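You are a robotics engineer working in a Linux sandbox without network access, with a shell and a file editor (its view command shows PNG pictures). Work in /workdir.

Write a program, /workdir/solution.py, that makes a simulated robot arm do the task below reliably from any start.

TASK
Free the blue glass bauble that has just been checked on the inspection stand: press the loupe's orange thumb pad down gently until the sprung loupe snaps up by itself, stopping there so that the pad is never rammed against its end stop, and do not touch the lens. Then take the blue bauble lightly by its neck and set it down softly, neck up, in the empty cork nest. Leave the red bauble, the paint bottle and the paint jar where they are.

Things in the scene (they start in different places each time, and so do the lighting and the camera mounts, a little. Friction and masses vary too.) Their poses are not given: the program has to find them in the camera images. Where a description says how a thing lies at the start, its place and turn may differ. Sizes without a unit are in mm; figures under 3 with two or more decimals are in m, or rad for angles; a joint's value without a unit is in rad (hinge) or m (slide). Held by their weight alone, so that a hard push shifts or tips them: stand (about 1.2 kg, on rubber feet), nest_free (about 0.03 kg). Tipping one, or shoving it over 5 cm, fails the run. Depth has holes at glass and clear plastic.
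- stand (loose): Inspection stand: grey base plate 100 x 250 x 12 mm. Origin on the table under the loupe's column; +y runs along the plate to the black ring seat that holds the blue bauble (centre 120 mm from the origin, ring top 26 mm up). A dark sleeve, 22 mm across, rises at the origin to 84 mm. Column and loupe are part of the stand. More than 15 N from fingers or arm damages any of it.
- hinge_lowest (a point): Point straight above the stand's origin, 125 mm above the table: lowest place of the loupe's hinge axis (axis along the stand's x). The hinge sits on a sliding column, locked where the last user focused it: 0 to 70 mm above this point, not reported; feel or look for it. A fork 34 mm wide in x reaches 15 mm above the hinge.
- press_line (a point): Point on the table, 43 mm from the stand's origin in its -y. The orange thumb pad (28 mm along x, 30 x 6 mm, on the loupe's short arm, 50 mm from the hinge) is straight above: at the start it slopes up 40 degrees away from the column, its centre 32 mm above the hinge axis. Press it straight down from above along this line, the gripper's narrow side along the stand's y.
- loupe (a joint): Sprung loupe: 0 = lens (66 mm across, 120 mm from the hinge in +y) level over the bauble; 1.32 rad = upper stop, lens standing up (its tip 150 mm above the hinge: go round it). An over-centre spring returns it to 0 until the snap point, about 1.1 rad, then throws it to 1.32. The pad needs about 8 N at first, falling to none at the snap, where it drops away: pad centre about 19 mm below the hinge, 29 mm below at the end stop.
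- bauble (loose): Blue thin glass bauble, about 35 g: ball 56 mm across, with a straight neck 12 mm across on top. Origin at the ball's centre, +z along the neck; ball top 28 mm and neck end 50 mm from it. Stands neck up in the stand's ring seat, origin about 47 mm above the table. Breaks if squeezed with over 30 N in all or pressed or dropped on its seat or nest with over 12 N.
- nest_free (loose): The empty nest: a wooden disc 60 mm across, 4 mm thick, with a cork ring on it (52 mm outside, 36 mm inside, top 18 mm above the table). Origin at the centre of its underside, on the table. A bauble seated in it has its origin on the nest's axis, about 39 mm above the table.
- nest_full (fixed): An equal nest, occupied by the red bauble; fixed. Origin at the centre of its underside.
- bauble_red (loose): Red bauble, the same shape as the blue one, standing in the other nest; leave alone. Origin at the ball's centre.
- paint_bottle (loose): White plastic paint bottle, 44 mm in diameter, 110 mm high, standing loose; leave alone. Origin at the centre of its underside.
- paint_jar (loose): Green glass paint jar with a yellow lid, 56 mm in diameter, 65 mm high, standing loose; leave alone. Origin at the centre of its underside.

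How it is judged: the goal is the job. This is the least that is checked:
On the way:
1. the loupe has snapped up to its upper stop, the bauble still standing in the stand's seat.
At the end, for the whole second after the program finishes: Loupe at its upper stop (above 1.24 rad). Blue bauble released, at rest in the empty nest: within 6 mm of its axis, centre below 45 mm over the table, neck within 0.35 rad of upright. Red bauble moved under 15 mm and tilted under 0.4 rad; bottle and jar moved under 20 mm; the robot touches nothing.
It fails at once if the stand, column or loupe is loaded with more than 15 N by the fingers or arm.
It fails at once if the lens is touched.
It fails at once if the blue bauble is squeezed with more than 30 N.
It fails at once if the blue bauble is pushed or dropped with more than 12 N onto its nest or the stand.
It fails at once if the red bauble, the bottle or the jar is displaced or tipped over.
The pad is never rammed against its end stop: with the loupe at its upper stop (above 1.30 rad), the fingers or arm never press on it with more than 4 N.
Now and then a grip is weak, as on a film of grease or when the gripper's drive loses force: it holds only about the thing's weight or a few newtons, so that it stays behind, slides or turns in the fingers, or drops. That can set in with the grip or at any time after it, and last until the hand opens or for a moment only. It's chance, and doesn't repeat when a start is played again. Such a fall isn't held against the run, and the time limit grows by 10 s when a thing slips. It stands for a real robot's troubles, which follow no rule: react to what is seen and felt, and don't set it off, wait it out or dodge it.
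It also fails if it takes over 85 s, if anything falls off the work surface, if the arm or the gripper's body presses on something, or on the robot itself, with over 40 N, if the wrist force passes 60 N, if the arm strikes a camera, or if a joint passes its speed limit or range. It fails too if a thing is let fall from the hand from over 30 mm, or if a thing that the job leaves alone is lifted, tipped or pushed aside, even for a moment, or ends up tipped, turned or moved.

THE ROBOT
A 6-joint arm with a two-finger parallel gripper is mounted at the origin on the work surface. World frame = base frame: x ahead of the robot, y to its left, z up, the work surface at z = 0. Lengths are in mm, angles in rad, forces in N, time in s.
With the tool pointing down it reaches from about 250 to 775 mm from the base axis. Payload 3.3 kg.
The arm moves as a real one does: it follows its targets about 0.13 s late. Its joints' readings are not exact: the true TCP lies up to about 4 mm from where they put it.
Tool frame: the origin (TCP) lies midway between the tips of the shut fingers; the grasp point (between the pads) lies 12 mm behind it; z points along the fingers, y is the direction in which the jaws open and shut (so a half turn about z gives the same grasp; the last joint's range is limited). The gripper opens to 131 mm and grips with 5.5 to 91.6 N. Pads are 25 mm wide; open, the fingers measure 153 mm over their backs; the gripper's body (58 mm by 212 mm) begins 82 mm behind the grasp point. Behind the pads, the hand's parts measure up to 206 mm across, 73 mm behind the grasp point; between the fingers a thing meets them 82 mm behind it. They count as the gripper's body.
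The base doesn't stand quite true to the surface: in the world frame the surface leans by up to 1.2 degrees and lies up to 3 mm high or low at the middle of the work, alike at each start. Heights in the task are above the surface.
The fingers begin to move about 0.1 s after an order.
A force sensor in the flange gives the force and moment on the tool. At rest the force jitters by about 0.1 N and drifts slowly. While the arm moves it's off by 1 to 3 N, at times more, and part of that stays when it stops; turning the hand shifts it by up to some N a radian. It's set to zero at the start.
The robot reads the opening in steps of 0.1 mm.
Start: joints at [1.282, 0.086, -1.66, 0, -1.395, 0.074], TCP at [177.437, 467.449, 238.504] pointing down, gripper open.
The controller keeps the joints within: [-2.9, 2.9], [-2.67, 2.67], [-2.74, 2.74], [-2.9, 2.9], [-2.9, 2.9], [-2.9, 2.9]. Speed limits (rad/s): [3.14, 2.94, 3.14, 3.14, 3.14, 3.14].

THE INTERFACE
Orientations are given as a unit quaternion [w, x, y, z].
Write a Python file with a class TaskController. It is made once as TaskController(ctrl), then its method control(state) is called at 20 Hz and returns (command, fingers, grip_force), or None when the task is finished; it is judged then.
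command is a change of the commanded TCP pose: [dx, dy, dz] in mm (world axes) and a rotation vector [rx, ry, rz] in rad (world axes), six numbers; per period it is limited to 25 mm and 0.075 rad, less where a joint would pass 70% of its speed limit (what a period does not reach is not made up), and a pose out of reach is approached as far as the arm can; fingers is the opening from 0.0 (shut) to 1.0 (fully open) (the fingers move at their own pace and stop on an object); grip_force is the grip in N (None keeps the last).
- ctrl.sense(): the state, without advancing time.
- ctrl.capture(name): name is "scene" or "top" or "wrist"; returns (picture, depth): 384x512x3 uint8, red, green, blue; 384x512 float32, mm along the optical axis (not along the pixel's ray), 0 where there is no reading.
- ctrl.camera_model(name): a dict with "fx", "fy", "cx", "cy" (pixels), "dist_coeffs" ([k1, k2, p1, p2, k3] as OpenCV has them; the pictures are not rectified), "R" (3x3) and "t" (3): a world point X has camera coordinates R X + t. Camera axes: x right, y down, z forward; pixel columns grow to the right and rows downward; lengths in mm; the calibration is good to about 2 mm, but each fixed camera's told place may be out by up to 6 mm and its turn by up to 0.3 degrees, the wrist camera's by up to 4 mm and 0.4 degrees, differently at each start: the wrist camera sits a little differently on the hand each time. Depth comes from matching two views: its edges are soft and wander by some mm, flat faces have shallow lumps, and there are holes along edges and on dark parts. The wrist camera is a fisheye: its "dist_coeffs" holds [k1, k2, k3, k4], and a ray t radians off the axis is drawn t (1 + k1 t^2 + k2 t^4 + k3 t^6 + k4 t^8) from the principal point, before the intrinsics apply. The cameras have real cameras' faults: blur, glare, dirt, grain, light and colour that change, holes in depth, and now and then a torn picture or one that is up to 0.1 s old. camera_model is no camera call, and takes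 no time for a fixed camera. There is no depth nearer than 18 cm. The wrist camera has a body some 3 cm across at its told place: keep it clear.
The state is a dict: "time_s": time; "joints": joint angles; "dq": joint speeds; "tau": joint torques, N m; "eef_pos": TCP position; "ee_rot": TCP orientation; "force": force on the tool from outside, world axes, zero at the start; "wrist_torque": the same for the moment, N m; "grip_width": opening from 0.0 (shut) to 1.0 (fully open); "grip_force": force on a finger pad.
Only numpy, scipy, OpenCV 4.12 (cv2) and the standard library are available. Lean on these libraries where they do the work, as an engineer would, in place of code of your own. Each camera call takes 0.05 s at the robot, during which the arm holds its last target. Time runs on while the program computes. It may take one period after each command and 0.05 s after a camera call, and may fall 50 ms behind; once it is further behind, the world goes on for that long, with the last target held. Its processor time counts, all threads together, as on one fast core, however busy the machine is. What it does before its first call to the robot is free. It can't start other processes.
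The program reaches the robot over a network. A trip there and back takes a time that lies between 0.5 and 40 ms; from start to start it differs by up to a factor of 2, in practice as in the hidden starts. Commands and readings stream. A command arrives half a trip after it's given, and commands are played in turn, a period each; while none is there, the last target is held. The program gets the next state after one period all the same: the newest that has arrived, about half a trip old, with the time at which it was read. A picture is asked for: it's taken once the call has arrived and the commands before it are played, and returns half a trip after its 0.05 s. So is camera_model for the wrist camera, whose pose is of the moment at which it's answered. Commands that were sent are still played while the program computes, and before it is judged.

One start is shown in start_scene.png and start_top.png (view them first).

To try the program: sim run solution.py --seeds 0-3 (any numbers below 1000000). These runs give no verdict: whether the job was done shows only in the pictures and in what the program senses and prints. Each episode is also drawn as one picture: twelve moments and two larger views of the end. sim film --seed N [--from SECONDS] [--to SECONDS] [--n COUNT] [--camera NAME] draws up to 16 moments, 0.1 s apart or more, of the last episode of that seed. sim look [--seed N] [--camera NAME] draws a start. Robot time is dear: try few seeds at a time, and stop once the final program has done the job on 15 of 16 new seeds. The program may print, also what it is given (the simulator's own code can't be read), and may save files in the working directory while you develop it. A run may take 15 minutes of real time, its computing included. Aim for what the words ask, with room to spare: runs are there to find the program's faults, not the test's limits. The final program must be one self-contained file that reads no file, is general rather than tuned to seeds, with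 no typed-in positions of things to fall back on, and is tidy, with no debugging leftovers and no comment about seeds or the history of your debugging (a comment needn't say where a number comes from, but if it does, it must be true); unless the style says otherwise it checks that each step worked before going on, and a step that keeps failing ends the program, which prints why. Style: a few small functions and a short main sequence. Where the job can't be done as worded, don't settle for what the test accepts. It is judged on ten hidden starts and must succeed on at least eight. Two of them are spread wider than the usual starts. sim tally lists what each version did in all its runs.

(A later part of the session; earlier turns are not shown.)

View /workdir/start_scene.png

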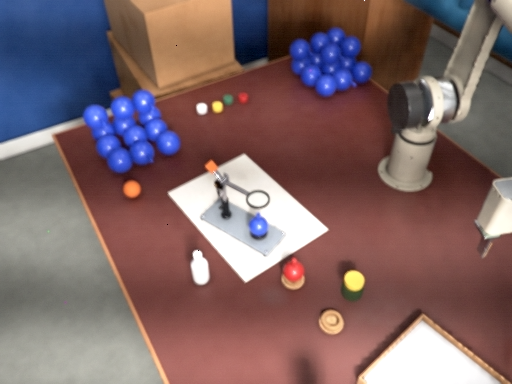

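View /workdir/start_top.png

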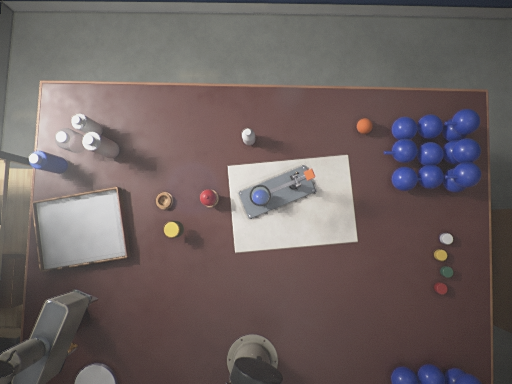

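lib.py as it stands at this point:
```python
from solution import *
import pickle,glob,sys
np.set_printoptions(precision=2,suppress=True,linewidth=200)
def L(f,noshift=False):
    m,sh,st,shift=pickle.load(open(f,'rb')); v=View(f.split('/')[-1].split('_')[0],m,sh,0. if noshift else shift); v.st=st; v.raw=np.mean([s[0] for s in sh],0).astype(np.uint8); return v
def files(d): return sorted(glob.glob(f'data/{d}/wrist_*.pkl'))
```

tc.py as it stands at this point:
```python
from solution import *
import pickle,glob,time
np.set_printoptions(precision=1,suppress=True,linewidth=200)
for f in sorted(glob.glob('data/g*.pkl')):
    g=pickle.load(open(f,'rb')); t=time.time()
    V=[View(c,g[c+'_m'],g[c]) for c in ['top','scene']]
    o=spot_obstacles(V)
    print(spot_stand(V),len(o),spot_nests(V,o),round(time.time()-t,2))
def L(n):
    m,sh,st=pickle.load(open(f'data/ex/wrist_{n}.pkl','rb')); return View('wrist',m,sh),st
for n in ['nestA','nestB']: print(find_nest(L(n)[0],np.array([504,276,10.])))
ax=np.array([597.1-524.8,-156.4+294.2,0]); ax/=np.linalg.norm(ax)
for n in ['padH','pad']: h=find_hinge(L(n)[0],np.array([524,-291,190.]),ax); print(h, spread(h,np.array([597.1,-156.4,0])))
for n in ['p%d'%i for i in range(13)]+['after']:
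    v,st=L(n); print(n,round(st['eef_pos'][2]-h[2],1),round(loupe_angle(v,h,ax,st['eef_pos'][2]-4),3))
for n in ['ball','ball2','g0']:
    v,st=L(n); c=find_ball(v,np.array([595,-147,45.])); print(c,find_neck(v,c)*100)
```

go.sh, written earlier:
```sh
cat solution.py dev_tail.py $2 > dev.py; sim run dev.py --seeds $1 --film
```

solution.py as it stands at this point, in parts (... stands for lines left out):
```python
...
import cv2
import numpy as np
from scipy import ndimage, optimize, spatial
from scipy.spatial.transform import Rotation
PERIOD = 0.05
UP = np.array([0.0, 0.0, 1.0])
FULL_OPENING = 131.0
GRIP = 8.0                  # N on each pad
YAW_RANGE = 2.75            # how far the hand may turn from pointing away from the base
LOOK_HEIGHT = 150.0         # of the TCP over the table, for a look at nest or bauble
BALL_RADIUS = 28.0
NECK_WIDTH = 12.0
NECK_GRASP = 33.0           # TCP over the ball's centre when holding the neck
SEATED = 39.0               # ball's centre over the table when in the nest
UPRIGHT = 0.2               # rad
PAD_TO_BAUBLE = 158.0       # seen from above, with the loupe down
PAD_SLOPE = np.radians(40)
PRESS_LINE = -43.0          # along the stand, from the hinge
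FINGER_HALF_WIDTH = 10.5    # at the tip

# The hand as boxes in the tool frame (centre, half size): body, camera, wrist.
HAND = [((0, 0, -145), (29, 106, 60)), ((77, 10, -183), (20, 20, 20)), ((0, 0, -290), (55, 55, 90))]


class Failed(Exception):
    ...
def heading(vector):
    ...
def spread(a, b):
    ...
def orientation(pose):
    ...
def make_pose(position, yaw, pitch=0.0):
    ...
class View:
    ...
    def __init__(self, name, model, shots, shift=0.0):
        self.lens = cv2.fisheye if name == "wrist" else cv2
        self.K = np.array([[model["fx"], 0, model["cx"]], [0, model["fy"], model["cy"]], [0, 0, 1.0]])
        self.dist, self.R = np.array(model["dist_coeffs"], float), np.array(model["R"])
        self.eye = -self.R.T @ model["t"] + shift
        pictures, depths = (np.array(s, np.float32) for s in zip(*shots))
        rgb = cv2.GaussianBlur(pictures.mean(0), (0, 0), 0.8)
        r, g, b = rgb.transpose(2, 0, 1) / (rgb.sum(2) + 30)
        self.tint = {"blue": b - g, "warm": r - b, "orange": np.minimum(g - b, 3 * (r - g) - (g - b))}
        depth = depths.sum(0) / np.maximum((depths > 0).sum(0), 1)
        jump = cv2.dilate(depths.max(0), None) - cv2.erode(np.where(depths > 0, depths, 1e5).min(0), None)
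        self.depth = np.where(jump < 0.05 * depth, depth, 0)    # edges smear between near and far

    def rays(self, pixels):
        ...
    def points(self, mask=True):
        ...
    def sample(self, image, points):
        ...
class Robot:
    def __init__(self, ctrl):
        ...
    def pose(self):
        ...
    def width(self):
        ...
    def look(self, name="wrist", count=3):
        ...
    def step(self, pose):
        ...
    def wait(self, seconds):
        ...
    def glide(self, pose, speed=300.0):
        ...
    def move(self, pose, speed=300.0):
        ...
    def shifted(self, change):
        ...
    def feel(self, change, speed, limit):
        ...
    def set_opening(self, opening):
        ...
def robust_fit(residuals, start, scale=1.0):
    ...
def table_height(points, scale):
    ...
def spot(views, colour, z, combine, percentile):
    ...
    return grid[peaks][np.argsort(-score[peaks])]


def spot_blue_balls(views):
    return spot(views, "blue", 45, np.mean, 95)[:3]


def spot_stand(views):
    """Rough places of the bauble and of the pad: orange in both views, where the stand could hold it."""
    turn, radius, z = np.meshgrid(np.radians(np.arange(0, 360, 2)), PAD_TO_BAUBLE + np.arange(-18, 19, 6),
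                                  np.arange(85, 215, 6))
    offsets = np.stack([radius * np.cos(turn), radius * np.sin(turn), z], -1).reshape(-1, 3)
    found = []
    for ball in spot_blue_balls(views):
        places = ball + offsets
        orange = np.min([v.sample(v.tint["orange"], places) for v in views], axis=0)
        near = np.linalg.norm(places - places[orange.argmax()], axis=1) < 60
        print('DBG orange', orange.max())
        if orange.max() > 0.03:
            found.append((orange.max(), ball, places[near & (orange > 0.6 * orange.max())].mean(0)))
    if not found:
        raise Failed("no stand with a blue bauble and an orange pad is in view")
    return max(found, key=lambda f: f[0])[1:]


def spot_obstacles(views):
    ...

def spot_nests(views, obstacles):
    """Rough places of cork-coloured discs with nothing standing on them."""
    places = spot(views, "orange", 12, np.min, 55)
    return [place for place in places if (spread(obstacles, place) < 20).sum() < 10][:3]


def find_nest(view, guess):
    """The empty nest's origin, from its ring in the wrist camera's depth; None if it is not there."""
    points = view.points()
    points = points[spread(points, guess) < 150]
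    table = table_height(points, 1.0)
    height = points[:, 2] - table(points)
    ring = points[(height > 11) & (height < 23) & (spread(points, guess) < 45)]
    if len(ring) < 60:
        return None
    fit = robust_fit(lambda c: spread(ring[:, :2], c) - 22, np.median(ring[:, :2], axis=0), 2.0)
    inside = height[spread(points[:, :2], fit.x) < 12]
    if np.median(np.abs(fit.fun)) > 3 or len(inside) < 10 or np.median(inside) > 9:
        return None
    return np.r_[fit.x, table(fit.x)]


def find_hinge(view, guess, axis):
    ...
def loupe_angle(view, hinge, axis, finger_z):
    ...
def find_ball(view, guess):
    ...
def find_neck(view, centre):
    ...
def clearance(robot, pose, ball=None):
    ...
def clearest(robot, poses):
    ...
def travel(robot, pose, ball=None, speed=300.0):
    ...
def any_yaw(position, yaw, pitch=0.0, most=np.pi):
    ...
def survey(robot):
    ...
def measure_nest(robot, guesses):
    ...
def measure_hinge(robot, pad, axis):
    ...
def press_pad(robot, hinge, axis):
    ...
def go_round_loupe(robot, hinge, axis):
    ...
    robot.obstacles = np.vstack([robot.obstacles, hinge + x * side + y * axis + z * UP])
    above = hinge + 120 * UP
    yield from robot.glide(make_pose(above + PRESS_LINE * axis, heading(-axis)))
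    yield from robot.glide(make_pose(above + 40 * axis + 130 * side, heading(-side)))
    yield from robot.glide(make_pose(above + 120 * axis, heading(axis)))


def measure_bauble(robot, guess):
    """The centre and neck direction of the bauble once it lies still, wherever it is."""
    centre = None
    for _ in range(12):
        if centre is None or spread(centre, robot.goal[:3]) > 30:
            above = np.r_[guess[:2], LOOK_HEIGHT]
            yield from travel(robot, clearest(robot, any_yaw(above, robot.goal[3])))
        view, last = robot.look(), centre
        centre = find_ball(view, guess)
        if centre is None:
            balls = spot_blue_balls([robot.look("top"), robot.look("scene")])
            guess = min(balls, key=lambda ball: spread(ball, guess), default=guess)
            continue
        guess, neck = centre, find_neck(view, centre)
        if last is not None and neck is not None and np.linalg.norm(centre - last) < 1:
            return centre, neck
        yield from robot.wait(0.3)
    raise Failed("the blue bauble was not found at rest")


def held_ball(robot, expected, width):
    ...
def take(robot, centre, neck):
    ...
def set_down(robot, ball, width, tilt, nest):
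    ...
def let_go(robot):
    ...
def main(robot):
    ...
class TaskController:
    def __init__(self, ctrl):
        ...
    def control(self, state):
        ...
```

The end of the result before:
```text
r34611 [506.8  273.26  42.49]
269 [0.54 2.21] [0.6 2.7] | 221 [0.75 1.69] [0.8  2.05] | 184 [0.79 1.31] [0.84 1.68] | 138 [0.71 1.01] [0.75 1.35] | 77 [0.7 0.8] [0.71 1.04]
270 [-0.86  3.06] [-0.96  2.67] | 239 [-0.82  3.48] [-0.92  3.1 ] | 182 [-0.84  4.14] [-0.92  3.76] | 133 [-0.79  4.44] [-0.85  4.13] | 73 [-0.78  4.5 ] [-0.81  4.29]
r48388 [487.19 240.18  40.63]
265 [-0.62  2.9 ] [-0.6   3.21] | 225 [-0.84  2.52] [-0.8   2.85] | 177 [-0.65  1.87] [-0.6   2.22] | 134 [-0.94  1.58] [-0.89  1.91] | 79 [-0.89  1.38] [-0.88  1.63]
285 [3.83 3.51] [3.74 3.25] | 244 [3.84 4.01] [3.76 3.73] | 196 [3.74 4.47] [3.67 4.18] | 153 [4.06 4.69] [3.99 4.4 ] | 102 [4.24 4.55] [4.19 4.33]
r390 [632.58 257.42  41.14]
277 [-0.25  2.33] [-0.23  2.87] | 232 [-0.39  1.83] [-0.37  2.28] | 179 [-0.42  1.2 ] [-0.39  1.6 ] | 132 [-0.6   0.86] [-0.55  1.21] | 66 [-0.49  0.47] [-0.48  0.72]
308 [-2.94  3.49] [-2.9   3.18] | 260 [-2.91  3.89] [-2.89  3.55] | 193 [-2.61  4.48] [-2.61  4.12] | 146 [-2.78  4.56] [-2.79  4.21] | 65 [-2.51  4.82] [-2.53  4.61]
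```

```bash
cd /workdir; python3 - <<'E'
s=open('solution.py').read()
s=s.replace('''    ring = points[(height > 11) & (height < 23) & (spread(points, guess) < 45)]
    if len(ring) < 60:
        return None
    fit = robust_fit(lambda c: spread(ring[:, :2], c) - 22, np.median(ring[:, :2], axis=0), 2.0)
''','''    ring = (height > 11) & (height < 23) & (spread(points, guess) < 45)
    if ring.sum() < 60:
        return None
    top = points[ring & (height > np.median(height[ring])), :2]     # the walls show on one side only
    fit = robust_fit(lambda c: spread(top, c) - 22, top.mean(0), 2.0)
''').replace("FINGER_HALF_WIDTH = 10.5    # at the tip","FINGER_HALF_WIDTH = 12.5")
open('solution.py','w').write(s)
E
sh go.sh 3-8 | grep -v "DBG -[4-7]"
```

```text
seed 3: ran (44.99 s, 0.17 s of it while the program computed)
  peaks (forces smoothed over 0.04 s; joint_speed as a share of its limit): {'wrist_N': 4.34, 'joint_speed': 0.42}
  printed:
    /workdir/data/r42128
    DBG spot blue [114.]
    DBG orange 0.07567229
    DBG spot orange [49.]
    DBG [540. -65.  45.] [ 585.81 -218.8   202.18] [array([515., 330.,  12.])] [519.85 333.57   3.02] [ 576.97 -180.94  174.14] [-0.21  0.19  0.  ]
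    DBG z_error -0.8829223097866645
    DBG -8.7 1.073 [ 0.1 -0.3  0.5]
    DBG -9.6 1.127 [ 0.5 -0.1  0.4]
    DBG -10.7 1.329 [-0.   0.1  0.2]
    DBG final 1.3383737046162258
    DBG bauble 27.775 [  21.58 -398.32   43.67] [-0.02  0.    1.  ] 0.016936707121641994
    DBG take [541.42 -64.75  45.81] [-0.02  0.    1.  ] 11.665970422320477 [-0.48  0.66 33.07]
    DBG held 11.665970422320477 [-0.38  0.25 33.53]
    DBG held 11.665970422320477 [-0.46  0.68 33.13]
    DBG touch True [0.43 0.54 1.15]
    DBG bauble 43.5333 [ 0.64 -0.54 39.29] [ 0.03 -0.05  1.  ] 0.05920702733564857
seed 4: ran (43.13 s, 0.41 s of it while the program computed)
  peaks (forces smoothed over 0.04 s; joint_speed as a share of its limit): {'wrist_N': 4.59, 'joint_speed': 0.42}
  printed:
    /workdir/data/r22432
    DBG spot blue [70.]
    DBG orange 0.06325939
    DBG spot orange [52.]
    DBG [665. -15.  45.] [ 591.86 -151.96  231.9 ] [array([430., 270.,  12.])] [435.34 268.02  -0.26] [ 616.75 -126.71  180.57] [-0.86  0.03  0.  ]
    DBG z_error 2.4007533449924097
    DBG -8.7 1.097 [-0.3 -0.3  0.2]
    DBG -9.6 1.322 [-0.2 -0.3  0.1]
    DBG final 1.32447301674602
    DBG bauble 26.8583 [ 233.87 -286.31   42.83] [0.01 0.05 1.  ] 0.04862492036163156
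    DBG take [669.21 -18.29  44.98] [0.01 0.05 1.  ] 11.665970422320477 [-0.06  0.55 33.2 ]
    DBG held 11.665970422320477 [-0.24  0.12 33.32]
    DBG held 11.665970422320477 [-0.24  0.26 33.31]
    DBG touch True [0.19 0.34 0.57]
    DBG bauble 41.675 [ 0.07 -1.04 38.99] [-0.02 -0.07  1.  ] 0.07207998430533573
seed 5: ran (41.7 s, 0.42 s of it while the program computed)
  peaks (forces smoothed over 0.04 s; joint_speed as a share of its limit): {'wrist_N': 4.42, 'joint_speed': 0.42}
  printed:
    /workdir/data/r35106
    DBG spot blue [102.]
    DBG orange 0.055143964
    DBG spot orange [46.]
    DBG [500.   5.  45.] [ 470.32 -148.26  173.73] [array([480., 230.,  12.])] [480.97 227.56   1.73] [ 480.96 -115.41  125.96] [-3.88 -1.7   0.  ]
    DBG z_error -0.5482739356789352
    DBG -8.7 1.33 [-0.2 -0.1 -0. ]
    DBG final 1.3144752730900278
    DBG bauble 26.35 [  15.91 -224.88   44.5 ] [0.01 0.02 1.  ] 0.02168759716841863
    DBG take [496.87   2.68  45.69] [0.01 0.02 1.  ] 11.665970422320477 [-0.19  0.19 33.56]
    DBG held 11.665970422320477 [-0.09  0.08 33.55]
    DBG held 11.665970422320477 [-0.28  0.12 33.56]
    DBG touch True [ 0.06  0.11 -0.15]
    DBG bauble 40.2333 [ 0.07 -0.81 38.37] [-0.03 -0.05  1.  ] 0.06300904208371108
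seed 6: ran (42.21 s, 0.52 s of it while the program computed)
  peaks (forces smoothed over 0.04 s; joint_speed as a share of its limit): {'wrist_N': 4.52, 'joint_speed': 0.42}
  printed:
    /workdir/data/r50484
    DBG spot blue [93.]
    DBG orange 0.11625105
    DBG spot orange [41.]
    DBG [510.   0.  45.] [ 464.21 -150.76  205.76] [array([450., 140.,  12.])] [450.25 139.65   5.2 ] [ 475.97 -116.13  174.37] [-0.51 -0.95  0.  ]
    DBG z_error -3.9217591043575624
    DBG -8.7 1.096 [0.4 0.2 0.3]
    DBG -9.6 1.325 [0.2 0.2 0.2]
    DBG final 1.3223715456284366
    DBG bauble 27.425 [  61.6  -140.85   45.27] [-0.01 -0.    1.  ] 0.015032901745610982
    DBG take [511.86  -1.2   46.55] [-0.01 -0.    1.  ] 11.665970422320477 [-0.64  0.46 33.33]
    DBG held 11.665970422320477 [-0.55  0.57 33.6 ]
    DBG held 11.665970422320477 [-0.51  0.59 33.48]
    DBG touch True [0.22 0.22 0.46]
    DBG bauble 40.75 [ 0.3  -1.01 38.59] [-0.   -0.07  1.  ] 0.06612724119825691
seed 7: ran (44.01 s, 0.32 s of it while the program computed)
  peaks (forces smoothed over 0.04 s; joint_speed as a share of its limit): {'wrist_N': 4.51, 'joint_speed': 0.42}
  printed:
    /workdir/data/r26223
    DBG spot blue [79.]
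    DBG orange 0.09086806
    DBG spot orange [37.]
    DBG [ 620. -110.   45.] [ 554.49 -253.    210.94] [array([425., 235.,  12.])] [429.59 232.18   4.7 ] [ 575.88 -223.11  179.13] [0.06 0.69 0.  ]
    DBG z_error -2.1446285717906903
    DBG -8.7 1.111 [-0.2  0.2  0.1]
    DBG -9.6 1.314 [-0.3  0.4  0.1]
    DBG final 1.3134671225022458
    DBG bauble 27.4833 [ 195.87 -345.91   42.42] [0.01 0.02 1.  ] 0.020744145802289525
    DBG take [ 625.46 -113.73   44.97] [0.01 0.02 1.  ] 11.665970422320477 [-0.09  0.5  33.54]
    DBG held 11.665970422320477 [-0.17  0.11 33.47]
    DBG held 11.665970422320477 [-0.11  0.29 33.65]
    DBG touch True [0.19 0.38 0.29]
    DBG bauble 42.55 [ 0.31 -1.05 38.8 ] [ 0.01 -0.04  1.  ] 0.03716161139378812
seed 8: ran (1.98 s, 0.13 s of it while the program computed)
  peaks (forces smoothed over 0.04 s; joint_speed as a share of its limit): {'wrist_N': 0.03, 'joint_speed': 0.0}
  printed:
    /workdir/data/r39754
    DBG spot blue [101.]
    DBG orange 0.019669805
    Stopped: no stand with a blue bauble and an orange pad is in view.
seed 3 drawn, picture: /workdir/pics/film_20_3.png
seed 4 drawn, picture: /workdir/pics/film_20_4.png
seed 5 drawn, picture: /workdir/pics/film_20_5.png
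seed 6 drawn, picture: /workdir/pics/film_20_6.png
seed 7 drawn, picture: /workdir/pics/film_20_7.png
6 run
```

```bash
cd /workdir; cat > v2.py <<'E'
from lib import *
d=sys.argv[1]; V=[L(f'data/{d}/top_00.pkl'),L(f'data/{d}/scene_01.pkl')]
f=lambda t:cv2.applyColorMap(np.clip((t+.03)/.15*255,0,255).astype(np.uint8),cv2.COLORMAP_TURBO)
cv2.imwrite('pics/t.png',cv2.resize(np.vstack([np.hstack([v.raw[:,:,::-1],f(v.tint['orange'])]) for v in V]),None,fx=1.7,fy=1.7,interpolation=cv2.INTER_NEAREST))
E
python3 v2.py r39754
```

View /workdir/pics/t.png

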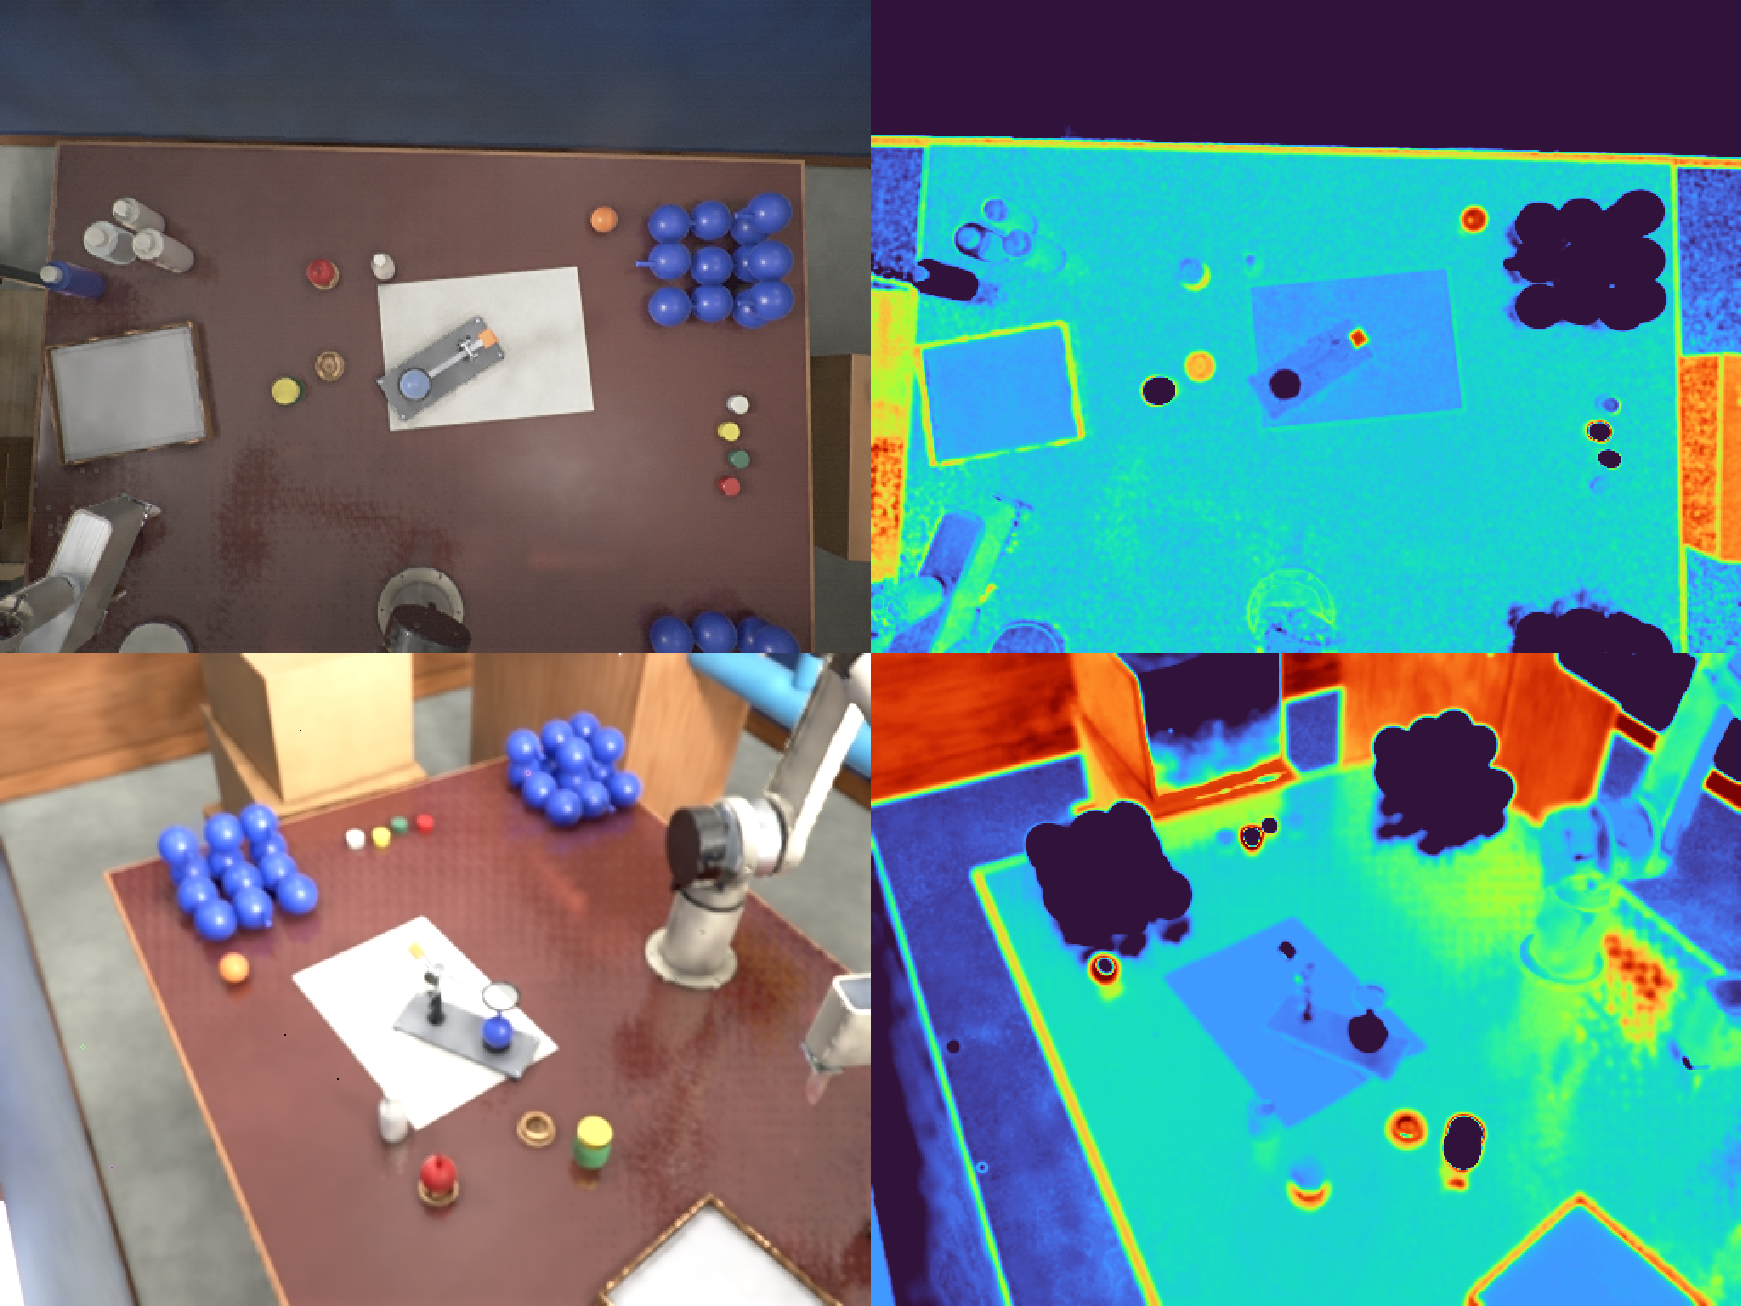

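```bash
cd /workdir; python3 - <<'E'
s=open('solution.py').read()
a=s.index("def spot_stand"); b=s.index("def find_nest")
s=s[:a]+'''def raised_points(views, colour=None):
    """Points on what stands up from the table, of any colour or of one, with z as height over the table."""
    clouds = []
    for view in views:
        points = view.points()
        ahead = (points[:, 0] > 200) & (spread(points, 0) < 900)
        points[:, 2] -= table_height(points[ahead], 3.0)(points)
        tinted = colour is None or view.tint[colour][view.depth > 0] > 0.025
        clouds.append(points[ahead & tinted & (points[:, 2] > 35) & (points[:, 2] < 260)])
    return np.vstack(clouds)


def spot_stand(views):
    """Rough places of a lone blue ball and of the pad, high up at the right distance from it."""
    amber = raised_points(views, "amber")
    for ball in spot_blue_balls(views):
        pad = amber[(amber[:, 2] > 125) & (np.abs(spread(amber, ball) - PAD_TO_BAUBLE) < 28)]
        print("DBG pad", len(pad), pad.std(0))
        if len(pad) >= 6:
            return ball, np.median(pad, axis=0)
    raise Failed("no stand with a blue bauble and an orange pad is in view")


def spot_obstacles(views):
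    points = np.unique(np.round(raised_points(views) / 6), axis=0) * 6
    return points[spatial.KDTree(points).query_ball_point(points, 13, return_length=True) >= 7]


def spot_nests(views, obstacles):
    """Rough places of low discs that are the colour of cork, not plain yellow, in at least one view."""
    return [place for place in spot(views, "amber", 12, np.min, 55)
            if (spread(obstacles, place) < 20).sum() < 10
            and any(view.sample(view.tint["warm"] - 1.4 * view.tint["amber"], place) > 0 for view in views)][:3]


'''+s[b:]
s=s.replace('"orange": np.minimum(g - b, 3 * (r - g) - (g - b))','"amber": g - b')
s=s.replace('self.tint = {"blue": b - g, "warm": r - b, "amber": g - b}','self.tint = {"blue": b - g, "amber": g - b, "warm": r - b}')
open('solution.py','w').write(s)
E
cat > tc.py <<'E'
from lib import *
import time
for d in sorted(glob.glob('data/r*')):
    t=time.time(); V=[L(f'{d}/top_00.pkl'),L(f'{d}/scene_01.pkl')]
    o=spot_obstacles(V)
    print(d,spot_stand(V),spot_nests(V,o),round(time.time()-t,2))
    for v in V: spot_stand_one=None
    b,_=spot_stand(V)
    print('  per cam',[int(((a[:,2]>125)&(abs(spread(a,b)-158)<28)).sum()) for a in (raised_points([v],'amber') for v in V)])
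E
python3 tc.py | uniq | awk '!s[$0]++'
```

```text
DBG spot blue [70.]
DBG pad 119 [ 6.05  9.67 10.16]
DBG spot amber [75. 63. 51. 10.]
data/r22432 (array([665., -15.,  45.]), array([ 594.78, -161.45,  210.22])) [array([430., 270.,  12.])] 0.34
  per cam [53, 66]
DBG spot blue [79.]
DBG pad 113 [ 7.27  7.05 11.92]
DBG spot amber [54. 52. 37.  9.]
data/r26223 (array([ 620., -110.,   45.]), array([ 552.6 , -258.84,  209.55])) [array([425., 235.,  12.])] 0.32
  per cam [54, 59]
DBG spot blue [76.]
DBG pad 104 [ 6.49  8.91 12.69]
DBG spot amber [70. 59. 19. 14.]
data/r34611 (array([ 595., -150.,   45.]), array([ 525.11, -293.  ,  184.4 ])) [array([500., 280.,  12.])] 0.42
  per cam [62, 42]
DBG spot blue [102.]
DBG pad 84 [5.95 8.53 8.72]
DBG spot amber [61. 46. 42.]
data/r35106 (array([500.,   5.,  45.]), array([ 470.79, -157.72,  152.21])) [array([480., 230.,  12.])] 0.34
  per cam [39, 45]
DBG spot blue [96.]
DBG pad 99 [10.46 10.19 12.94]
DBG spot amber [74. 65. 44.]
data/r390 (array([610., -65.,  45.]), array([ 613.06, -226.98,  168.12])) [array([630., 265.,  12.])] 0.36
  per cam [46, 53]
DBG spot blue [101.]
DBG pad 88 [ 6.32 10.49  9.28]
DBG spot amber [77. 65. 48.]
data/r39754 (array([460.,  15.,  45.]), array([ 542.71, -119.48,  153.94])) [array([485., 195.,  12.])] 0.33
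  per cam [48, 40]
DBG spot blue [114.]
DBG pad 132 [ 8.07 10.33 14.41]
DBG spot amber [83. 68. 49.]
data/r42128 (array([540., -65.,  45.]), array([ 587.77, -217.25,  199.76])) [array([515., 330.,  12.])] 0.37
  per cam [59, 73]
DBG spot blue [72.]
DBG pad 75 [ 6.62 11.31  9.  ]
DBG spot amber [57. 51. 46.]
data/r48388 (array([530.,  75.,  45.]), array([551.18, -87.08, 190.85])) [array([485., 250.,  12.])] 0.34
  per cam [30, 45]
DBG spot blue [93.]
DBG pad 125 [ 7.6   9.48 16.66]
DBG spot amber [76. 50. 40.  7.]
data/r50484 (array([510.,   0.,  45.]), array([ 464.98, -153.35,  194.05])) [array([450., 140.,  12.])] 0.44
  per cam [58, 67]
```

```bash
cd /workdir; python3 - <<'E'
s=open('solution.py').read()
s=s.replace('''def measure_bauble(robot, guess):''','''def hover(robot, place):
    yield from travel(robot, clearest(robot, any_yaw(np.r_[place[:2], LOOK_HEIGHT], robot.goal[3])))


def measure_bauble(robot, guess):''')
s=s.replace('''            above = np.r_[guess[:2], LOOK_HEIGHT]
            yield from travel(robot, clearest(robot, any_yaw(above, robot.goal[3])))
''','''            yield from hover(robot, guess)
''')
open('solution.py','w').write(s)
E
cat > drop_tail.py <<'E'
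_sd=set_down; _first=[True]
def set_down(robot, ball, width, tilt, nest):
    if _first[0]:
        _first[0]=False
        a=robot.goal.copy(); d=(nest-a[:3])*(1,1,0); 
        for f in np.arange(.75,.3,-.05):
            p=np.r_[a[:2]+f*d[:2],nest[2]+61+20,a[3:]]
            if clearance(robot,p,ball)>40 and spread(p[:3],nest)>75: break
        yield from travel(robot,p,ball)
        robot.opening=30
        u=Rotation.from_euler('z',np.random.default_rng(int(a[0])).uniform(0,6.28)).apply([1.,0,0])
        for i in range(8): yield from robot.step(robot.shifted(u*min(i+1,3)))
        yield from robot.move(robot.shifted(UP*40))
        print('DBG dropped',robot.state['time_s'],p)
    yield from _sd(robot, ball, width, tilt, nest)
E
sh go.sh 8 drop_tail.py | grep -v "DBG -[4-7]"
```

```text
seed 8: stopped at 85.00 s: out of time (85.0 s, 0.26 s of it while the program computed)
  peaks (forces smoothed over 0.04 s; joint_speed as a share of its limit): {'wrist_N': 4.42, 'joint_speed': 0.67}
  printed:
    /workdir/data/r39754
    DBG spot blue [101.]
    DBG pad 88 [ 6.32 10.49  9.28]
    DBG spot amber [77. 65. 48.]
    DBG [460.  15.  45.] [ 542.71 -119.48  153.94] [array([485., 195.,  12.])] [486.79 196.97   2.44] [523.12 -81.69 131.74] [-0.03 -0.24  0.  ]
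    DBG z_error -1.7350905126861278
    DBG -8.6 1.116 [ 0.2 -0.1 -0.3]
    DBG -9.6 1.331 [-0.4 -0.1 -0.2]
    DBG final 1.332995671174654
    DBG bauble 26.4167 [ -32.44 -180.67   45.63] [-0.02 -0.03  1.  ] 0.03324645182343069
    DBG take [454.34  16.3   46.33] [-0.02 -0.03  1.  ] 11.665970422320477 [-0.71 -0.6  32.72]
    DBG dropped 34.1667 [472.19 115.67  81.7    2.12   0.  ]
    DBG held 30.048711693855772 None
    DBG spot blue [121.]
    DBG bauble 39.4333 [ 66.33 -56.88  26.07] [ 0.11  0.86 -0.5 ] 2.093856590324608
    DBG take [553.12 140.09  26.77] [ 0.11  0.86 -0.5 ] 55.383899984753775 [-0. -0. -8.]
    DBG held 55.383899984753775 [-0. -0. -8.]
    DBG held 55.383899984753775 [-0. -0. -8.]
    DBG touch True [0.23 0.24 0.4 ]
    DBG bauble 54.0333 [-0.21  0.63 38.45] [0.86 0.44 0.24] 1.3318491661339402
    DBG take [486.57 197.6   39.15] [0.86 0.44 0.24] 55.383899984753775 [-0. -0. -8.]
    DBG held 55.383899984753775 [-0. -0. -8.]
    DBG held 55.383899984753775 [-0. -0. -8.]
    DBG touch True [-0.31  0.61  0.56]
    DBG bauble 67.9833 [-0.45  0.55 38.63] [0.36 0.63 0.69] 0.80953239369683
    DBG take [486.33 197.52  39.33] [0.36 0.63 0.69] 55.383899984753775 [-0. -0. -8.]
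    DBG held 55.383899984753775 [-0. -0. -8.]
    DBG held 55.383899984753775 [-0. -0. -8.]
    DBG touch True [-0.32  0.73  0.36]
    DBG bauble 82.4833 [-2.07  0.95 38.55] [ 0.44 -0.11  0.89] 0.47331518419500895
seed 8 drawn, picture: /workdir/pics/film_21_8.png
1 run
```

```bash
cd /workdir; sim film --seed 8 --from 33 --to 85 --n 16; cat > an4.py <<'E'
from lib import *
log=pickle.load(open(f'data/{sys.argv[1]}/log.pkl','rb'))
for st,g in log[::int(sys.argv[4])]:
    if float(sys.argv[2])<st['time_s']<float(sys.argv[3]): print(round(st['time_s'],2),g,st['force'],round(st['grip_width']*131,1),round(st['grip_force'],1),st['joints'])
E
python3 an4.py r39754 39 69 8
```

```text
picture: /workdir/pics/part_1_8.png
39.43 [555.   145.   150.     2.12   0.  ] [ 5.67 -0.4  -0.1 ] 50.1 0.0 [ 0.32  0.33 -1.57  0.   -1.24 -1.8 ]
40.01 [553.59 141.32 150.     1.76   0.  ] [ 4.08 -0.8  -0.4 ] 75.8 0.0 [ 0.32  0.33 -1.57  0.   -1.24 -1.6 ]
40.41 [553.12 140.09 117.38   1.64   0.  ] [ 2.47 -0.5   1.07] 76.0 0.0 [ 0.31  0.33 -1.58  0.   -1.23 -1.34]
40.81 [553.12 140.09  84.77   1.64   0.  ] [ 3.1  -1.11 -0.64] 76.0 0.0 [ 0.31  0.38 -1.64  0.   -1.12 -1.33]
41.21 [553.12 140.09  78.65   1.64   0.  ] [ 2.4  -0.6   0.68] 76.0 0.0 [ 0.31  0.38 -1.65  0.   -1.11 -1.33]
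41.61 [553.12 140.09  44.12   1.64   0.  ] [ 3.42 -1.32  0.47] 76.0 0.0 [ 0.31  0.42 -1.67  0.   -1.06 -1.33]
42.01 [553.12 140.09  26.77   1.64   0.  ] [ 3.15 -0.43 -0.85] 76.0 0.0 [ 0.31  0.45 -1.69  0.   -1.   -1.33]
42.41 [553.12 140.09  26.77   1.64   0.  ] [ 2.44 -0.91  0.27] 76.0 0.0 [ 0.31  0.46 -1.69  0.   -1.   -1.33]
42.81 [553.12 140.09  24.41   1.64   0.  ] [ 2.13 -1.36  0.32] 76.0 0.0 [ 0.31  0.46 -1.69  0.   -1.   -1.33]
43.21 [553.12 140.09  20.65   1.64   0.  ] [ 2.72 -1.03  0.46] 76.0 0.0 [ 0.31  0.46 -1.69  0.   -0.99 -1.33]
43.61 [553.12 140.09  18.77   1.64   0.  ] [ 2.68 -0.88  0.09] 63.3 0.0 [ 0.31  0.47 -1.69  0.   -0.98 -1.33]
44.01 [553.12 140.09  18.77   1.64   0.  ] [ 2.41 -0.7   0.28] 55.4 8.0 [ 0.31  0.47 -1.69  0.   -0.98 -1.33]
44.41 [553.12 140.09  28.49   1.64   0.  ] [ 3.32 -0.45 -1.33] 55.4 8.0 [ 0.31  0.47 -1.69  0.   -0.99 -1.33]
44.81 [553.12 140.09  43.77   1.64   0.  ] [ 2.36 -0.81 -0.06] 55.4 8.0 [ 0.31  0.44 -1.68  0.   -1.03 -1.33]
45.21 [553.12 140.09  43.77   1.64   0.  ] [ 2.29 -0.97 -0.62] 55.4 8.0 [ 0.31  0.43 -1.68  0.   -1.03 -1.33]
45.61 [553.12 140.09  63.57   1.64   0.  ] [ 3.25 -0.42  0.  ] 55.4 8.0 [ 0.31  0.41 -1.67  0.   -1.06 -1.33]
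46.01 [542.85 149.97  63.57   1.47  -0.12] [ 2.7  -1.09 -0.26] 55.4 8.0 [ 0.29  0.39 -1.68  0.06 -1.06 -1.3 ]
46.41 [518.85 173.07  63.57   1.06  -0.39] [ 1.43 -0.71 -2.03] 55.4 8.0 [ 0.22  0.26 -1.85  0.31 -0.89 -1.18]
46.81 [497.   194.1   63.57   0.69  -0.63] [-1.63  2.44 -4.15] 55.4 8.0 [ 0.22  0.05 -2.17  0.63 -0.52 -1.06]
47.21 [491.07 199.81  63.57   0.58  -0.7 ] [-2.2   2.94 -4.62] 55.4 8.0 [ 0.3  -0.04 -2.33  0.8  -0.26 -1.01]
47.61 [491.07 199.81  62.62   0.58  -0.7 ] [-2.27  3.13 -5.19] 55.4 8.0 [ 0.31 -0.04 -2.34  0.81 -0.24 -1.  ]
48.01 [491.07 199.81  46.29   0.58  -0.7 ] [-1.91  2.77 -4.84] 55.4 8.0 [ 0.31 -0.02 -2.34  0.91 -0.23 -1.12]
48.41 [491.07 199.81  38.57   0.58  -0.7 ] [-2.46  2.98 -4.32] 55.4 8.0 [ 0.29  0.02 -2.33  1.05 -0.22 -1.28]
48.81 [491.07 199.81  38.57   0.58  -0.7 ] [-2.83  3.1  -4.73] 55.4 8.0 [ 0.28  0.03 -2.33  1.06 -0.22 -1.28]
49.21 [491.07 199.81  37.4    0.58  -0.7 ] [-2.37  2.97 -5.11] 55.4 8.0 [ 0.28  0.03 -2.33  1.07 -0.22 -1.29]
49.61 [491.07 199.81  35.83   0.58  -0.7 ] [-2.48  3.36 -5.31] 55.4 8.0 [ 0.28  0.03 -2.33  1.09 -0.22 -1.31]
50.01 [491.07 199.81  34.27   0.58  -0.7 ] [-2.34  3.18 -5.13] 55.4 8.0 [ 0.28  0.04 -2.33  1.1  -0.22 -1.33]
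50.41 [491.07 199.81  32.9    0.58  -0.7 ] [-2.43  4.03 -3.34] 55.4 8.0 [ 0.27  0.04 -2.33  1.12 -0.22 -1.35]
50.81 [491.07 199.81  32.9    0.58  -0.7 ] [-2.34  3.27 -4.11] 75.3 0.0 [ 0.27  0.04 -2.33  1.13 -0.22 -1.36]
51.21 [491.07 199.81  37.01   0.58  -0.7 ] [-2.54  3.68 -4.85] 75.4 0.0 [ 0.27  0.04 -2.33  1.12 -0.22 -1.35]
51.61 [491.07 199.81  80.48   0.58  -0.7 ] [-2.83  3.62 -6.23] 75.4 0.0 [ 0.31 -0.03 -2.33  0.82 -0.23 -1.02]
52.01 [491.07 199.81 134.13   0.58  -0.7 ] [-2.96  3.41 -4.86] 75.4 0.0 [ 0.34 -0.17 -2.33  0.48 -0.33 -0.64]
52.41 [490.93 199.71 150.     0.58  -0.67] [-2.37  3.87 -4.6 ] 75.4 0.0 [ 0.35 -0.24 -2.31  0.38 -0.41 -0.53]
52.81 [488.34 198.   150.     0.58  -0.25] [-2.84  3.89 -2.07] 75.4 0.0 [ 0.41 -0.11 -2.1   0.12 -0.73 -0.25]
53.21 [486.79 196.97 150.     0.58   0.  ] [-1.84  3.12 -1.28] 75.4 0.0 [ 0.45  0.18 -1.74  0.01 -1.18 -0.14]
53.78 [486.79 196.97 150.     0.58   0.  ] [-2.16  2.96 -0.21] 75.4 0.0 [ 0.45  0.21 -1.72  0.   -1.22 -0.13]
54.36 [486.75 197.06 150.     0.51   0.  ] [-2.13  2.94  0.22] 75.8 0.0 [ 0.46  0.21 -1.72  0.   -1.22 -0.12]
54.76 [486.58 197.59 150.     0.08   0.  ] [-2.53  6.01 -0.06] 76.0 0.0 [ 0.46  0.21 -1.72 -0.   -1.22  0.26]
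55.16 [486.57 197.6   99.16   0.08   0.  ] [-1.75  6.46  0.05] 76.0 0.0 [ 0.46  0.24 -1.75 -0.   -1.16  0.38]
55.56 [486.57 197.6   97.15   0.08   0.  ] [-2.37  6.12 -0.04] 76.0 0.0 [ 0.46  0.26 -1.77 -0.   -1.11  0.38]
55.96 [486.57 197.6   79.8    0.08   0.  ] [-3.15  6.42  0.69] 76.0 0.0 [ 0.46  0.27 -1.78 -0.   -1.09  0.38]
56.36 [486.57 197.6   45.27   0.08   0.  ] [-2.29  5.83  1.44] 76.0 0.0 [ 0.46  0.32 -1.81 -0.   -1.02  0.38]
56.76 [486.57 197.6   39.15   0.08   0.  ] [-2.33  6.54  0.46] 76.0 0.0 [ 0.46  0.34 -1.82 -0.   -0.99  0.38]
57.16 [486.57 197.6   39.15   0.08   0.  ] [-2.19  6.05  0.27] 76.0 0.0 [ 0.46  0.34 -1.82 -0.   -0.99  0.38]
57.56 [486.57 197.6   35.39   0.08   0.  ] [-2.36  5.74 -0.  ] 76.0 0.0 [ 0.46  0.34 -1.82 -0.   -0.98  0.38]
57.96 [486.57 197.6   31.62   0.08   0.  ] [-2.21  6.04 -0.05] 76.0 0.0 [ 0.46  0.35 -1.82 -0.   -0.97  0.38]
58.36 [486.57 197.6   31.15   0.08   0.  ] [-2.44  6.24  0.18] 55.4 8.0 [ 0.46  0.35 -1.82 -0.   -0.97  0.38]
58.76 [486.57 197.6   31.47   0.08   0.  ] [-2.36  6.32  0.19] 55.4 8.0 [ 0.46  0.35 -1.82 -0.   -0.97  0.38]
59.16 [486.57 197.6   49.08   0.08   0.  ] [-2.65  6.17 -0.89] 55.4 8.0 [ 0.46  0.34 -1.82 -0.   -0.99  0.38]
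59.56 [486.57 197.6   56.15   0.08   0.  ] [-2.53  6.49 -0.6 ] 55.4 8.0 [ 0.46  0.31 -1.81 -0.   -1.02  0.38]
59.96 [486.57 197.6   58.39   0.08   0.  ] [-2.77  6.28 -0.71] 55.4 8.0 [ 0.46  0.31 -1.81 -0.   -1.02  0.38]
60.36 [486.81 197.71  63.41   0.1   -0.04] [-2.38  6.17 -0.37] 55.4 8.0 [ 0.46  0.3  -1.8  -0.   -1.03  0.38]
60.76 [489.08 198.81  63.41   0.37  -0.39] [-2.53  5.5  -1.15] 55.4 8.0 [ 0.49  0.13 -2.04 -0.08 -0.72  0.28]
61.16 [490.88 199.68  63.41   0.58  -0.66] [-3.05  3.58 -3.79] 55.4 8.0 [ 0.42 -0.03 -2.31  0.25 -0.3  -0.34]
61.56 [490.91 199.7   63.41   0.58  -0.67] [-2.51  3.2  -4.67] 55.4 8.0 [ 0.37 -0.04 -2.32  0.48 -0.26 -0.63]
61.96 [490.91 199.7   53.35   0.58  -0.67] [-2.37  3.68 -3.67] 55.4 8.0 [ 0.37 -0.03 -2.32  0.51 -0.25 -0.66]
62.36 [490.91 199.7   38.65   0.58  -0.67] [-3.17  3.55 -4.83] 55.4 8.0 [ 0.36  0.02 -2.32  0.62 -0.22 -0.78]
62.76 [490.91 199.7   38.41   0.58  -0.67] [-2.6   3.05 -4.53] 55.4 8.0 [ 0.35  0.03 -2.32  0.65 -0.21 -0.81]
63.16 [490.91 199.7   37.82   0.58  -0.67] [-2.53  3.25 -4.02] 55.4 8.0 [ 0.35  0.03 -2.32  0.65 -0.21 -0.81]
63.56 [490.91 199.7   36.26   0.58  -0.67] [-2.19  3.13 -4.51] 55.4 8.0 [ 0.35  0.03 -2.32  0.66 -0.21 -0.82]
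63.96 [490.91 199.7   34.69   0.58  -0.67] [-2.52  3.07 -4.55] 55.4 8.0 [ 0.35  0.04 -2.32  0.68 -0.21 -0.84]
64.36 [490.91 199.7   33.13   0.58  -0.67] [-2.27  3.22 -3.09] 55.4 8.0 [ 0.35  0.04 -2.32  0.69 -0.2  -0.85]
64.76 [490.91 199.7   33.13   0.58  -0.67] [-2.42  3.18 -4.06] 75.3 0.0 [ 0.35  0.04 -2.32  0.7  -0.2  -0.86]
65.16 [490.91 199.7   34.96   0.58  -0.67] [-2.58  3.26 -3.86] 75.4 0.0 [ 0.35  0.04 -2.32  0.7  -0.2  -0.86]
65.56 [490.91 199.7   73.51   0.58  -0.67] [-2.16  3.14 -3.84] 75.4 0.0 [ 0.36 -0.01 -2.32  0.53 -0.24 -0.67]
65.96 [490.91 199.7  128.81   0.58  -0.67] [-1.2   3.06 -3.56] 75.4 0.0 [ 0.37 -0.14 -2.31  0.32 -0.37 -0.45]
66.36 [490.87 199.67 150.     0.58  -0.66] [-1.97  3.   -4.31] 75.4 0.0 [ 0.38 -0.22 -2.28  0.25 -0.46 -0.37]
66.76 [488.44 198.07 150.     0.58  -0.27] [-2.62  2.44 -3.64] 75.4 0.0 [ 0.42 -0.1  -2.09  0.09 -0.74 -0.2 ]
67.16 [486.79 196.97 150.     0.58   0.  ] [-1.35  3.3   0.03] 75.4 0.0 [ 0.46  0.2  -1.72 -0.01 -1.21 -0.1 ]
67.73 [486.79 196.97 150.     0.58   0.  ] [-2.11  3.47 -0.07] 75.4 0.0 [ 0.46  0.23 -1.69 -0.01 -1.25 -0.1 ]
68.31 [486.76 197.   150.     0.63   0.  ] [-1.74  3.21  0.15] 75.8 0.0 [ 0.46  0.23 -1.69 -0.01 -1.25 -0.1 ]
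68.71 [486.54 197.27 150.     1.05   0.  ] [-1.35  1.49 -1.37] 76.0 0.0 [ 0.47  0.23 -1.69 -0.02 -1.25 -0.39]
```

View /workdir/pics/part_1_8.png

```bash
cd /workdir; cat > v3.py <<'E'
from lib import *
T=[]
for f in files(sys.argv[1])[int(sys.argv[2]):]:
    v=L(f); H=np.zeros(v.depth.shape); H[v.depth>0]=v.points()[:,2]
    x0,y0,x1,y1=(210,155,290,235); H=H[y0:y1,x0:x1]; ok=v.depth[y0:y1,x0:x1]>0
    c=cv2.applyColorMap(np.clip(H/100*255,0,255).astype(np.uint8),cv2.COLORMAP_TURBO); c[~ok]=0
    im=cv2.resize(np.vstack([v.raw[y0:y1,x0:x1,::-1],c]),None,fx=3,fy=3,interpolation=cv2.INTER_NEAREST)
    cv2.putText(im,f[-6:-4]+' %.1f'%v.st['time_s'],(4,14),0,.5,(0,255,255)); T.append(im)
cols=7
while len(T)%cols: T.append(T[0]*0)
cv2.imwrite('pics/t.png',np.vstack([np.hstack(T[i:i+cols]) for i in range(0,len(T),cols)]))
E
python3 v3.py r39754 10
```

View /workdir/pics/t.png

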